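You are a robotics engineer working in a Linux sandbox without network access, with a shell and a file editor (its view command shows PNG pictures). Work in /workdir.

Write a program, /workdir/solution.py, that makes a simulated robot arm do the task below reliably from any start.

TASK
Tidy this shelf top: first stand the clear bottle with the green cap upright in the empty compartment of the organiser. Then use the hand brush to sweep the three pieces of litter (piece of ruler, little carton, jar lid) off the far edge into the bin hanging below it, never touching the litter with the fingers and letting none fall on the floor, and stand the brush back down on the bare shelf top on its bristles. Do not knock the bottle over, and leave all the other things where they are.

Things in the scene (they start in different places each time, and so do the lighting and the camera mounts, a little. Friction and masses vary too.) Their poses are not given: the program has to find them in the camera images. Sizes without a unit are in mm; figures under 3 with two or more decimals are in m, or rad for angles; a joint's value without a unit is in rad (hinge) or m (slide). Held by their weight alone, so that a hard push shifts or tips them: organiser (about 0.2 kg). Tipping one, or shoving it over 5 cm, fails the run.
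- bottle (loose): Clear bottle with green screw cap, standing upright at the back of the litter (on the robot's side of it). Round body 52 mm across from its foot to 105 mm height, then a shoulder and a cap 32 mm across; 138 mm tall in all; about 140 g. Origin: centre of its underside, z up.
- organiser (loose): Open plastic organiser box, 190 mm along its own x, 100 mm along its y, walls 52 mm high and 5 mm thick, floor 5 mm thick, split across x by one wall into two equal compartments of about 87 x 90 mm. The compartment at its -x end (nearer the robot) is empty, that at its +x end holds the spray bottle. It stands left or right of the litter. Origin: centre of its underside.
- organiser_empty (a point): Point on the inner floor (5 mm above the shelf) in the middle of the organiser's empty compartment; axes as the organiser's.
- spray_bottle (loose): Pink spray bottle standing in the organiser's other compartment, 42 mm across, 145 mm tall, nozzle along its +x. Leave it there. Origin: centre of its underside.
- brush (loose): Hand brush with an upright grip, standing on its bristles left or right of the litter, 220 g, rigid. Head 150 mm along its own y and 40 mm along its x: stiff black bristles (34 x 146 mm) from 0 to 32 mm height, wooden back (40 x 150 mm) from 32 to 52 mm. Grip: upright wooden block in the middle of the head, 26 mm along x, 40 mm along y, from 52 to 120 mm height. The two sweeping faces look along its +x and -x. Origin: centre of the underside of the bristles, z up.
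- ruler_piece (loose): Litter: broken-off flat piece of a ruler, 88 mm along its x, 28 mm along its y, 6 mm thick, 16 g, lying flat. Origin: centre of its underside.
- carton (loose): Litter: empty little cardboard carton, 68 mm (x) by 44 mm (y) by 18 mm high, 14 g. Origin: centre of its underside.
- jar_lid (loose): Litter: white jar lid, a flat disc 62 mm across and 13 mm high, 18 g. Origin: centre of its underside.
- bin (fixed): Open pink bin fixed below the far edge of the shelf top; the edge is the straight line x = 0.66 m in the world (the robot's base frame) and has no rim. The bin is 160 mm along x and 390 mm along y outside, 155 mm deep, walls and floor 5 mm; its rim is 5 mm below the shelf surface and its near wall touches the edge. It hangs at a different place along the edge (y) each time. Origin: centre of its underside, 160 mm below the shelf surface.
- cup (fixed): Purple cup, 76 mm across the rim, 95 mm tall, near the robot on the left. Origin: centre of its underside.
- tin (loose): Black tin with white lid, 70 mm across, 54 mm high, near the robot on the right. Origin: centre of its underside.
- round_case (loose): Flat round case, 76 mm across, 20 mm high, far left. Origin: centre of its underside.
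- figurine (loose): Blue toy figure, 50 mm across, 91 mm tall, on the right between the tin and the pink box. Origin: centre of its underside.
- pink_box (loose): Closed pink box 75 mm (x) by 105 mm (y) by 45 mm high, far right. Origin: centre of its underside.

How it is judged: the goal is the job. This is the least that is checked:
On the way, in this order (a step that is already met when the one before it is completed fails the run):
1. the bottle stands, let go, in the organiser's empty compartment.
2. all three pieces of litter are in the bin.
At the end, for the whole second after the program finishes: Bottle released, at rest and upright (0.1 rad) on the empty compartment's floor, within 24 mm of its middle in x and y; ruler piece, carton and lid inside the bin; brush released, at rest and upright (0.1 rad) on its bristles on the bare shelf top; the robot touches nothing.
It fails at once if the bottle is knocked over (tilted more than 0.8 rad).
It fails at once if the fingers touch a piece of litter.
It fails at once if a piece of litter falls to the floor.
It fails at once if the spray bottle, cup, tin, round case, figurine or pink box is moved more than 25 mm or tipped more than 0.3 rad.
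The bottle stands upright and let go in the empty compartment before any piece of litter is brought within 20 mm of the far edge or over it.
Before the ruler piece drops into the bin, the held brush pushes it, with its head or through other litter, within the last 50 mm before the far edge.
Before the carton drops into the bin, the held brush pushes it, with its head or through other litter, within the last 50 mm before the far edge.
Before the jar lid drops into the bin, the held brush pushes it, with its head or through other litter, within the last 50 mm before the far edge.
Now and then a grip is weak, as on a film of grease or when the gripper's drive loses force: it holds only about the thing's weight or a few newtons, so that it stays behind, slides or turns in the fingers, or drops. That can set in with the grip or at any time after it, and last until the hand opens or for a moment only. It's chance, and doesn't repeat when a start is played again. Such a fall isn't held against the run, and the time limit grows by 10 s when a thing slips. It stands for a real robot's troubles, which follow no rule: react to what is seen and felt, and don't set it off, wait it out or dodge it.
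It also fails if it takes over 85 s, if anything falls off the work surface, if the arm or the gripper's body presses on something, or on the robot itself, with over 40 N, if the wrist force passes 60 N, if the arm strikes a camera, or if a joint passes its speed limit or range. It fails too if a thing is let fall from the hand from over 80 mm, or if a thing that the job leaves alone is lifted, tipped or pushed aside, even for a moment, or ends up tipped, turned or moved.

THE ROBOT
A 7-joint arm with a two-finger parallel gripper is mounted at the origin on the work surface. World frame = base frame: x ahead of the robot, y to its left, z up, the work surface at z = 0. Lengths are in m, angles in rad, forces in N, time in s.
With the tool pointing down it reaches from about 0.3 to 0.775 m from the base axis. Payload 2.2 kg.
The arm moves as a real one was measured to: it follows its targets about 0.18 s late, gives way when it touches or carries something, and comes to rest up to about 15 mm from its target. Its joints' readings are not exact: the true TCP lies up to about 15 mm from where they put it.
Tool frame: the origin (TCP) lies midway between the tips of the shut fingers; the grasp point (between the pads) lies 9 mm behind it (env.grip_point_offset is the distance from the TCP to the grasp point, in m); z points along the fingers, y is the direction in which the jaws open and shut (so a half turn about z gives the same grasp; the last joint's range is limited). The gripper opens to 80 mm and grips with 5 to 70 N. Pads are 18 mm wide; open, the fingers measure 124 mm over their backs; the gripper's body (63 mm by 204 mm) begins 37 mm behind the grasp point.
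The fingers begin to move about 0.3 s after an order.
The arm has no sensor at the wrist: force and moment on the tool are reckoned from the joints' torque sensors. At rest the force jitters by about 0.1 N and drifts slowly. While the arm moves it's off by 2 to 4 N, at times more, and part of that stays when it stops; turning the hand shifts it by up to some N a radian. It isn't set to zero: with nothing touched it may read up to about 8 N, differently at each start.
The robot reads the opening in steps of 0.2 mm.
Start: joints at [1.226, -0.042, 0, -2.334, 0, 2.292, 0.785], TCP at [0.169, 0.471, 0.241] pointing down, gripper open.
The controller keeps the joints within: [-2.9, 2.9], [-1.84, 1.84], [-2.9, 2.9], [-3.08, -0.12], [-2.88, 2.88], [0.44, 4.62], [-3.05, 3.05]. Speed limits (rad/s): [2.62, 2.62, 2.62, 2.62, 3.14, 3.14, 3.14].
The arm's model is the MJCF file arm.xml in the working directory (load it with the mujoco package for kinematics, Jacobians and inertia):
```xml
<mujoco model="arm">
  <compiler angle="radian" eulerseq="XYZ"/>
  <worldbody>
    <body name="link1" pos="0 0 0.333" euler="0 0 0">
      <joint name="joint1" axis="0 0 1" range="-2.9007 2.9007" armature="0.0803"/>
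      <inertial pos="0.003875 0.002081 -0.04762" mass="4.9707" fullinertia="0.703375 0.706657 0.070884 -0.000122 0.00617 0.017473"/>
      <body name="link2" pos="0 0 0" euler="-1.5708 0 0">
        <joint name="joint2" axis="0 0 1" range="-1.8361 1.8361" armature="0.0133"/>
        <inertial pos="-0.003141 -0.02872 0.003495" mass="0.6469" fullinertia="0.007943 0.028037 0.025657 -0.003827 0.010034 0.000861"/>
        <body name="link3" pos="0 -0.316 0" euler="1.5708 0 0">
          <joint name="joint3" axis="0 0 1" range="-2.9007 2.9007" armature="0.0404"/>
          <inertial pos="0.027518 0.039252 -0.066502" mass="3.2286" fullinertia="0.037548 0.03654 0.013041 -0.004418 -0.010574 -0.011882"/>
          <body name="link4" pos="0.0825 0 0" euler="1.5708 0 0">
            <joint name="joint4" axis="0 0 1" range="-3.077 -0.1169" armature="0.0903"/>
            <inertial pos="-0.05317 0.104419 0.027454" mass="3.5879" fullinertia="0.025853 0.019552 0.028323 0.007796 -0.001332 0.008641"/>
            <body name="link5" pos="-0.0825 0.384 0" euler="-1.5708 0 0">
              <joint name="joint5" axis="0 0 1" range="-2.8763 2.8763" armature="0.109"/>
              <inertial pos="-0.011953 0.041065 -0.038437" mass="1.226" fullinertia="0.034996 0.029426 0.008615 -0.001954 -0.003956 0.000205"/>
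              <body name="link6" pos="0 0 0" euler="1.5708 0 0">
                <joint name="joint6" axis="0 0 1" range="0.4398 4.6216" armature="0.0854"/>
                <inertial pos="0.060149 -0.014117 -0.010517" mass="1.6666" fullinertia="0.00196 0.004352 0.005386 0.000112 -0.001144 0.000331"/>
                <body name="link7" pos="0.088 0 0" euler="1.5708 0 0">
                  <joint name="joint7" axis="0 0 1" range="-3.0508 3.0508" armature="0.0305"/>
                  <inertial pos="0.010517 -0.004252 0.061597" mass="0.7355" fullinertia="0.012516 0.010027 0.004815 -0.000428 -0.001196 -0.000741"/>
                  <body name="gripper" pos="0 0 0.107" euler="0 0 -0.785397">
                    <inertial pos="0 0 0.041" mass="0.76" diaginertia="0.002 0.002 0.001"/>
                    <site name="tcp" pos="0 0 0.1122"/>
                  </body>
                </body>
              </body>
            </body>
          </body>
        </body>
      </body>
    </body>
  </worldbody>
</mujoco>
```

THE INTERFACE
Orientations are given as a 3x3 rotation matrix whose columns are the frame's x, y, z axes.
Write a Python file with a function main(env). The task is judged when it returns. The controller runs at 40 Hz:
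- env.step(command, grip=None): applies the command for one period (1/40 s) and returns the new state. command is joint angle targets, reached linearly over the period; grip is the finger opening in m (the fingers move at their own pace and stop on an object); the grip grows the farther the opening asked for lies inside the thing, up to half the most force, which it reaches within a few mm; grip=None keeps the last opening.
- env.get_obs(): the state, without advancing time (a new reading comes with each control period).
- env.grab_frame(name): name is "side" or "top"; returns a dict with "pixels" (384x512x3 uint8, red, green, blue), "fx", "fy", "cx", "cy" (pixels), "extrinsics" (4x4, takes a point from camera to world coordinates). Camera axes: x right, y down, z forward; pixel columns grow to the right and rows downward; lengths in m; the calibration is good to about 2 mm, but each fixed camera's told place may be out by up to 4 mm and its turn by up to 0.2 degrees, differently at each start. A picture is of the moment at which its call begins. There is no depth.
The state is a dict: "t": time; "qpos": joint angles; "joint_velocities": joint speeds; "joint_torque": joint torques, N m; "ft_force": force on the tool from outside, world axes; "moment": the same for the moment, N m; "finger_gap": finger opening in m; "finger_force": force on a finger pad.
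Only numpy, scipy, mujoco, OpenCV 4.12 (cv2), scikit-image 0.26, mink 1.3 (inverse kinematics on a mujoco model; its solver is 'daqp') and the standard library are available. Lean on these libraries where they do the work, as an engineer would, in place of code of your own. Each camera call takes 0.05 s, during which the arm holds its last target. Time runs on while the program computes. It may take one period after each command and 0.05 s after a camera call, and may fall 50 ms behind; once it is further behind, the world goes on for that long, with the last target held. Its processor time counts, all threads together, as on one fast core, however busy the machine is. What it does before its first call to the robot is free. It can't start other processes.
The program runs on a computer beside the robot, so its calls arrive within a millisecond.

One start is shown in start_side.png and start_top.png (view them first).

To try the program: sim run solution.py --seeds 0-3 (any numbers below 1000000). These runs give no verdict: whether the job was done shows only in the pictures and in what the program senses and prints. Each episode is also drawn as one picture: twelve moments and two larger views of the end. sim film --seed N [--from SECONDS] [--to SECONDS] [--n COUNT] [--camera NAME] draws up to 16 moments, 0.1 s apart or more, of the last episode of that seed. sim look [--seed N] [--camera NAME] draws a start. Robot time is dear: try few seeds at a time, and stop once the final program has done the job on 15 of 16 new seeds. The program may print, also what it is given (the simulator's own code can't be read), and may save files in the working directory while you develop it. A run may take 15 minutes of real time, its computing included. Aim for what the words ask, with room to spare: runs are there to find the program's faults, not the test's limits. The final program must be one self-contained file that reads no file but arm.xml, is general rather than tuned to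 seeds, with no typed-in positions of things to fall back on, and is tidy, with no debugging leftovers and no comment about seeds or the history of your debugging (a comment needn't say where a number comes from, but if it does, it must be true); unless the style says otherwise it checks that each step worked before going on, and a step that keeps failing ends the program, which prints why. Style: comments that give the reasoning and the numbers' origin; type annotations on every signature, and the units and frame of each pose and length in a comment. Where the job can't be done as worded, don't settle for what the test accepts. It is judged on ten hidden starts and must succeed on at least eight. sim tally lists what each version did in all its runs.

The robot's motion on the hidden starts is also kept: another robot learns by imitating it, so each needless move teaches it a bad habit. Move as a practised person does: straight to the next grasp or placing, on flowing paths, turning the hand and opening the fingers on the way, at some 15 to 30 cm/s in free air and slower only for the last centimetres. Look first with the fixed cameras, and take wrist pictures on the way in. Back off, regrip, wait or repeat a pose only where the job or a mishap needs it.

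View /workdir/start_side.png

View /workdir/start_top.png

```bash
cd /workdir; ls -la; sim --help; sim run --help; sim look --help; sim film --help; nproc; python -V
```

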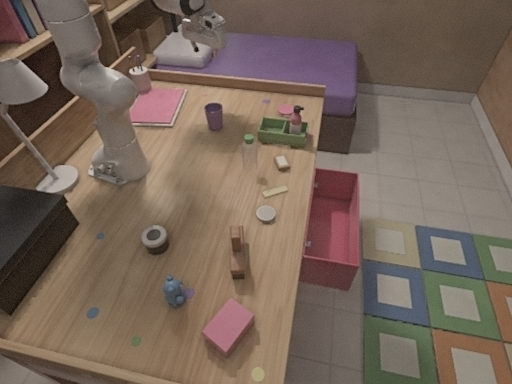

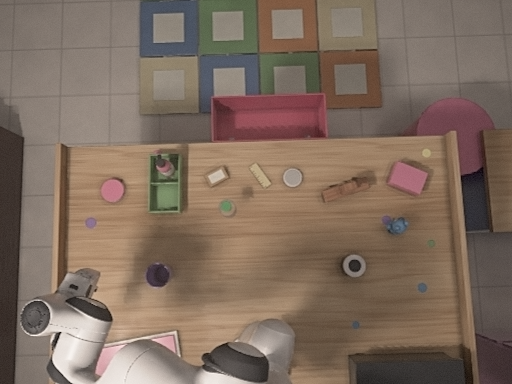

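```text
total 544
drwxr-xr-x  3 agent agent   4096 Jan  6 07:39 .
drwxr-xr-x 23 root  root    4096 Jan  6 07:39 ..
-rw-r--r--  1 agent agent   2542 Jan  1  1970 arm.xml
drwxr-xr-x  2 agent agent   4096 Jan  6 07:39 pics
-rw-r--r--  1 agent agent 274453 Jan  1  1970 start_side.png
-rw-r--r--  1 agent agent 260875 Jan  1  1970 start_top.png
usage: sim [-h] {run,look,film,tally} ...

positional arguments:
  {run,look,film,tally}

options:
  -h, --help            show this help message and exit
usage: sim run [-h] [--seeds SEEDS] [--film] program

positional arguments:
  program

options:
  -h, --help     show this help message and exit
  --seeds SEEDS
  --film
usage: sim look [-h] [--seed SEED] [--camera CAMERA]

options:
  -h, --help       show this help message and exit
  --seed SEED
  --camera CAMERA
usage: sim film [-h] [--seed SEED] [--from START] [--to STOP] [--n N]
                [--camera CAMERA]

options:
  -h, --help       show this help message and exit
  --seed SEED
  --from START
  --to STOP
  --n N
  --camera CAMERA
4
Python 3.13.15
```

```bash
cd /workdir; ls pics; sim look --seed 1; sim look --seed 2 --camera top; ls -la pics; python -c "import cv2,mink,skimage,scipy,mujoco;print(mujoco.__version__,scipy.__version__)"; python -c "import matplotlib"; sim tally
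```

```text
picture: /workdir/pics/look_1.png
picture: /workdir/pics/look_2.png
total 540
drwxr-xr-x 2 agent agent   4096 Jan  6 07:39 .
drwxr-xr-x 3 agent agent   4096 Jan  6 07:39 ..
-rw-r--r-- 1 agent agent 276988 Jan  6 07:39 look_1.png
-rw-r--r-- 1 agent agent 262785 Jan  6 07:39 look_2.png
3.10.0 1.16.1
no runs yet
Traceback (most recent call last):
  File "<string>", line 1, in <module>
    import matplotlib
ModuleNotFoundError: No module named 'matplotlib'
```

```bash
cd /workdir; mkdir -p data; cat > probe.py <<'E'
import numpy as np, time, pickle, os
def main(env):
    o=env.get_obs()
    d={'obs':o}
    for n in('top','side'):
        d[n]=env.grab_frame(n)
    d['top2']=env.grab_frame('top')
    d['side2']=env.grab_frame('side')
    k=len(os.listdir('data'))
    fn='data/p%03d_%d.pkl'%(k,int(d['top']['pixels'].sum())%100000)
    pickle.dump(d,open(fn,'wb'))
    np.set_printoptions(precision=4,suppress=True)
    print(fn,o,env.grip_point_offset,[a for a in dir(env) if not a.startswith('_')])
    for n in('top','side'):
        print({k:v for k,v in d[n].items() if k!='pixels'})
E
sim run probe.py --seeds 0-1; ls data pics
```

```text
seed 0: ran (1.5 s)
  peaks (forces smoothed over 0.04 s; joint_speed as a share of its limit): {'wrist_N': 0.07, 'joint_speed': 0.0}
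  printed:
    data/p001_94658.pkl {'t': 0.0, 'qpos': array([ 1.2259, -0.043 ,  0.0001, -2.3338,  0.    ,  2.2924,  0.7854]), 'joint_velocities': array([-0.0014, -0.0006, -0.0013, -0.0006,  0.0003,  0.002 ,  0.0004]), 'joint_torque': array([  0.8078, -27.5612,   0.7875,  20.5981,   0.683 ,   1.8381,
             0.0558]), 'ft_force': array([ 2.0944,  1.6999, -2.699 ]), 'moment': array([ 0.2114, -0.474 , -0.1352]), 'finger_force': 0.0, 'finger_gap': 0.0804} 0.0088 ['PlanningError', 'get_obs', 'grab_frame', 'grip_point_offset', 'step']
    {'fx': 453.32907690756156, 'fy': 453.32907690756156, 'cx': 251.97627063865548, 'cy': 190.2321728825591, 'extrinsics': array([[-0.0059, -0.9901,  0.14  ,  0.2768],
           [-1.    ,  0.0057, -0.0019,  0.0041],
           [ 0.0011, -0.1401, -0.9901,  1.4627],
           [ 0.    ,  0.    ,  0.    ,  1.    ]])}
    {'fx': 320.67171182393764, 'fy': 320.67171182393764, 'cx': 256.99613512383155, 'cy': 191.83639524883344, 'extrinsics': array([[ 0.9765,  0.1607, -0.1434,  0.6548],
           [ 0.2152, -0.7049,  0.6759, -0.7647],
           [ 0.0075, -0.6909, -0.7229,  0.7794],
           [ 0.    ,  0.    ,  0.    ,  1.    ]])}
seed 1: ran (1.5 s)
  peaks (forces smoothed over 0.04 s; joint_speed as a share of its limit): {'wrist_N': 0.07, 'joint_speed': 0.0}
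  printed:
    data/p000_61618.pkl {'t': 0.0, 'qpos': array([ 1.2259, -0.043 ,  0.0001, -2.3338,  0.    ,  2.2924,  0.7854]), 'joint_velocities': array([-0.0012, -0.0001,  0.0014,  0.0006,  0.0005,  0.001 ,  0.0008]), 'joint_torque': array([  0.4912, -26.9463,   0.4956,  21.9397,   0.4085,   2.7739,
             0.0477]), 'ft_force': array([-0.3893, -3.2786, -0.7407]), 'moment': array([-0.1359,  0.0406, -0.1369]), 'finger_force': 0.0, 'finger_gap': 0.0804} 0.0088 ['PlanningError', 'get_obs', 'grab_frame', 'grip_point_offset', 'step']
    {'fx': 453.32907690756156, 'fy': 453.32907690756156, 'cx': 251.97627063865548, 'cy': 190.2321728825591, 'extrinsics': array([[-0.0201, -0.989 ,  0.1463,  0.2618],
           [-0.9998,  0.0203,  0.0005,  0.0139],
           [-0.0035, -0.1463, -0.9892,  1.4854],
           [ 0.    ,  0.    ,  0.    ,  1.    ]])}
    {'fx': 320.67171182393764, 'fy': 320.67171182393764, 'cx': 256.99613512383155, 'cy': 191.83639524883344, 'extrinsics': array([[ 0.9815,  0.1263, -0.1438,  0.6543],
           [ 0.1905, -0.7192,  0.6682, -0.7501],
           [-0.019 , -0.6832, -0.73  ,  0.7936],
           [ 0.    ,  0.    ,  0.    ,  1.    ]])}
2 run
data:
p000_61618.pkl
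p001_94658.pkl

pics:
look_1.png
look_2.png
```

```bash
cd /workdir; rm data/*; cat > probe.py <<'E'
import numpy as np, pickle, os
def main(env):
    d={'obs':env.get_obs()}
    for n in('top','side'):
        d[n]=env.grab_frame(n)
    d['top2']=env.grab_frame('top')
    d['side2']=env.grab_frame('side')
    fn='data/p_%d.pkl'%(int(d['top']['pixels'].sum()))
    pickle.dump(d,open(fn,'wb'))
    print(fn)
E
sim run probe.py --seeds 0-23 > probe.log; python - <<'E'
import re,os
t=open('probe.log').read()
for s,f in re.findall(r'seed (\d+):.*?(data/p_\d+.pkl)',t,re.S): os.rename(f,'data/s%s.pkl'%s)
E
ls data pics; tail -5 probe.log
cat > mont.py <<'E'
import pickle,cv2,numpy as np,sys
ims=[]
for s in range(int(sys.argv[1]),int(sys.argv[2])):
    d=pickle.load(open(f'data/s{s}.pkl','rb'))
    a=cv2.resize(d['top']['pixels'][80:300,80:450],None,fx=2,fy=2,interpolation=cv2.INTER_CUBIC)
    ims.append(a)
rows=[np.hstack(ims[i:i+2]) for i in range(0,len(ims),2)]
cv2.imwrite('m.png',np.vstack(rows)[...,::-1])
E
python mont.py 0 6
```

View /workdir/m.png

```text
data:
s0.pkl
s1.pkl
s10.pkl
s11.pkl
s12.pkl
s13.pkl
s14.pkl
s15.pkl
s16.pkl
s17.pkl
s18.pkl
s19.pkl
s2.pkl
s20.pkl
s21.pkl
s22.pkl
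s23.pkl
s3.pkl
s4.pkl
s5.pkl
s6.pkl
s7.pkl
s8.pkl
s9.pkl

pics:
look_1.png
look_2.png
seed 23: ran (1.5 s)
  peaks (forces smoothed over 0.04 s; joint_speed as a share of its limit): {'wrist_N': 0.07, 'joint_speed': 0.0}
  printed:
    data/p_65151444.pkl
24 run
```

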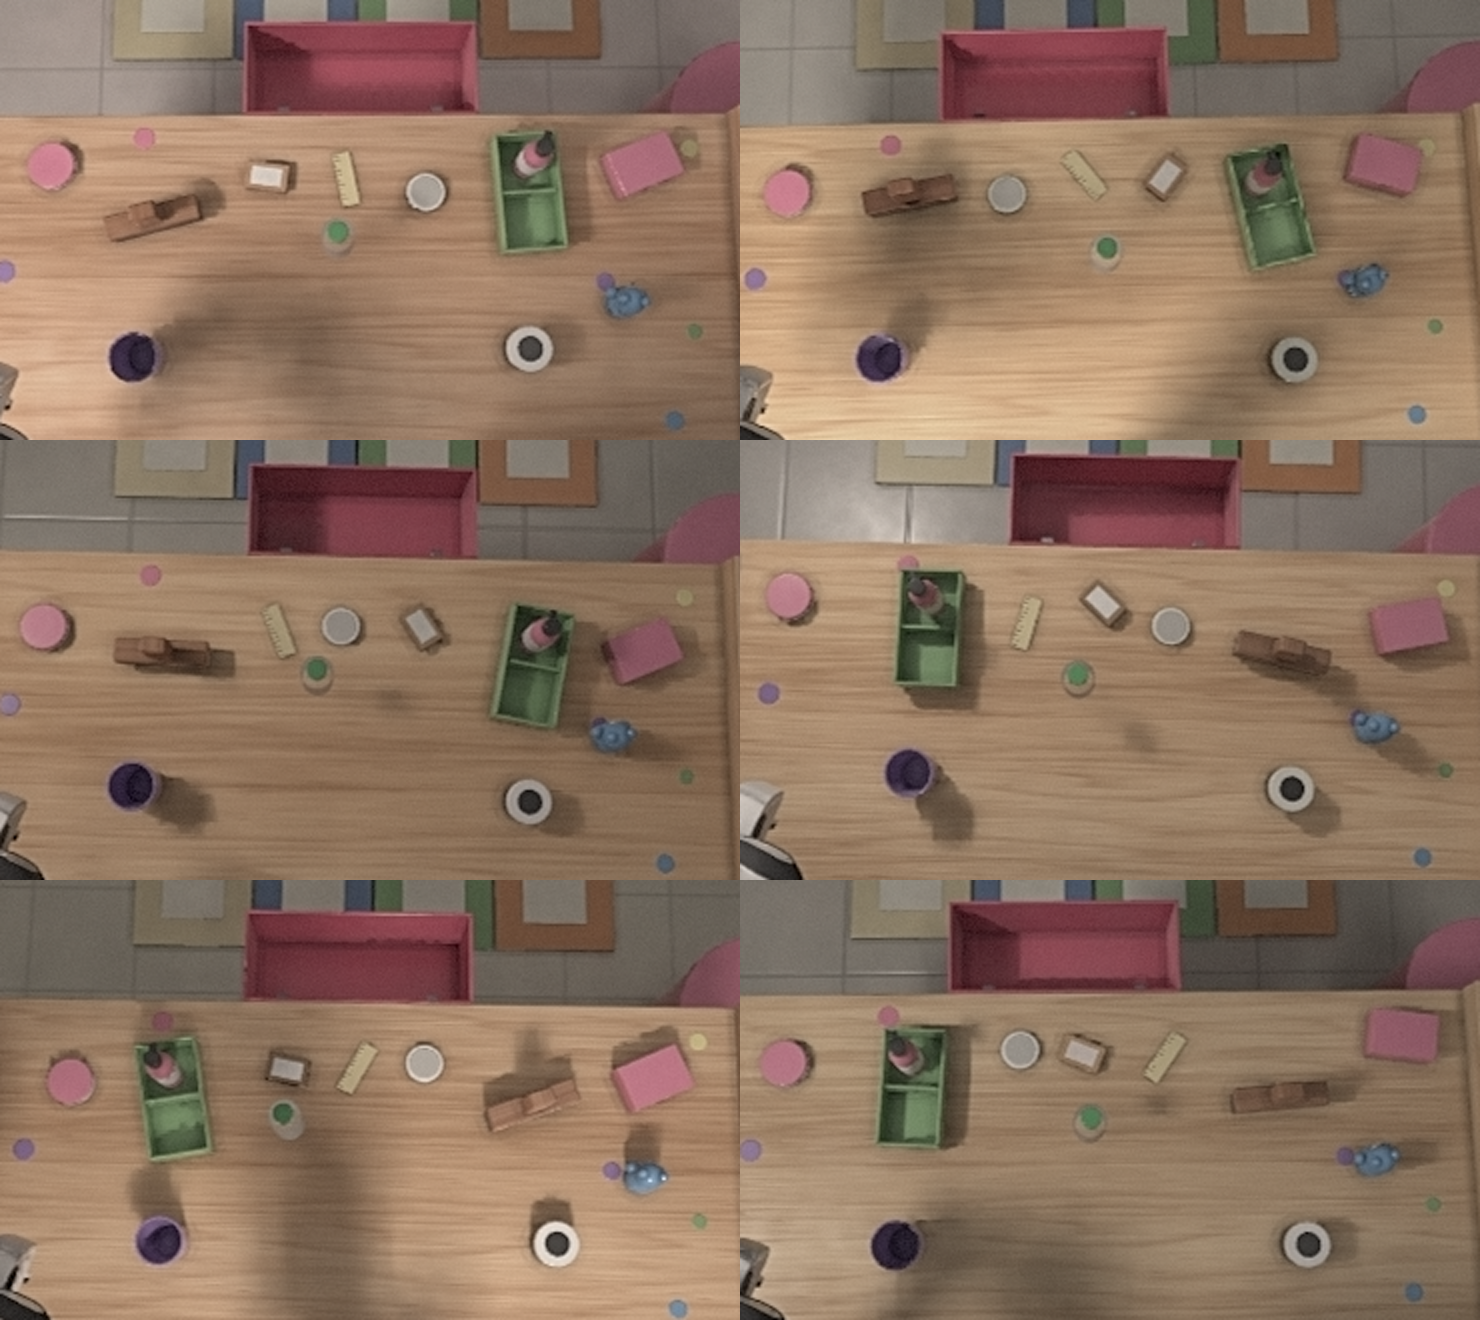

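```bash
cd /workdir; cat > mont2.py <<'E'
import pickle,cv2,numpy as np,sys
ims=[]
for s in range(int(sys.argv[1]),int(sys.argv[2])):
    d=pickle.load(open(f'data/s{s}.pkl','rb'))
    a=cv2.resize(d['side']['pixels'][80:320,170:380],None,fx=3,fy=3,interpolation=cv2.INTER_CUBIC)
    ims.append(a)
rows=[np.hstack(ims[i:i+3]) for i in range(0,len(ims),3)]
cv2.imwrite('m.png',np.vstack(rows)[...,::-1])
E
python mont2.py 0 6
cat > ortho.py <<'E'
import pickle,cv2,numpy as np,sys
def ortho(f,z,res=0.002,x0=0.85,x1=0.33,y0=0.5,y1=-0.5):
    xs=np.arange(x0,x1,-res);ys=np.arange(y0,y1,-res)
    X,Y=np.meshgrid(xs,ys,indexing='ij')
    P=np.stack([X,Y,0*X+z],-1);T=f['extrinsics']
    c=(P-T[:3,3])@T[:3,:3]
    u=f['fx']*c[...,0]/c[...,2]+f['cx'];v=f['fy']*c[...,1]/c[...,2]+f['cy']
    return cv2.remap(f['pixels'],u.astype('f4'),v.astype('f4'),cv2.INTER_CUBIC)
if __name__=='__main__':
  ims=[]
  for s in range(6,24):
    d=pickle.load(open(f'data/s{s}.pkl','rb'))
    a=ortho(d['top'],0)
    for x in(0.66,0.6,0.5,0.4): a[int((0.85-x)/.002),::4]=(0,0,255)
    for y in np.arange(-.4,.41,.1): a[::4,int(round((0.5-y)/.002))]=(0,0,255)
    cv2.putText(a,str(s),(5,20),0,.7,(255,255,255))
    ims.append(a)
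  rows=[np.hstack(ims[i:i+3]) for i in range(0,len(ims),3)]
  cv2.imwrite('o.png',np.vstack(rows)[...,::-1])
E
python ortho.py
```

View /workdir/m.png

View /workdir/o.png

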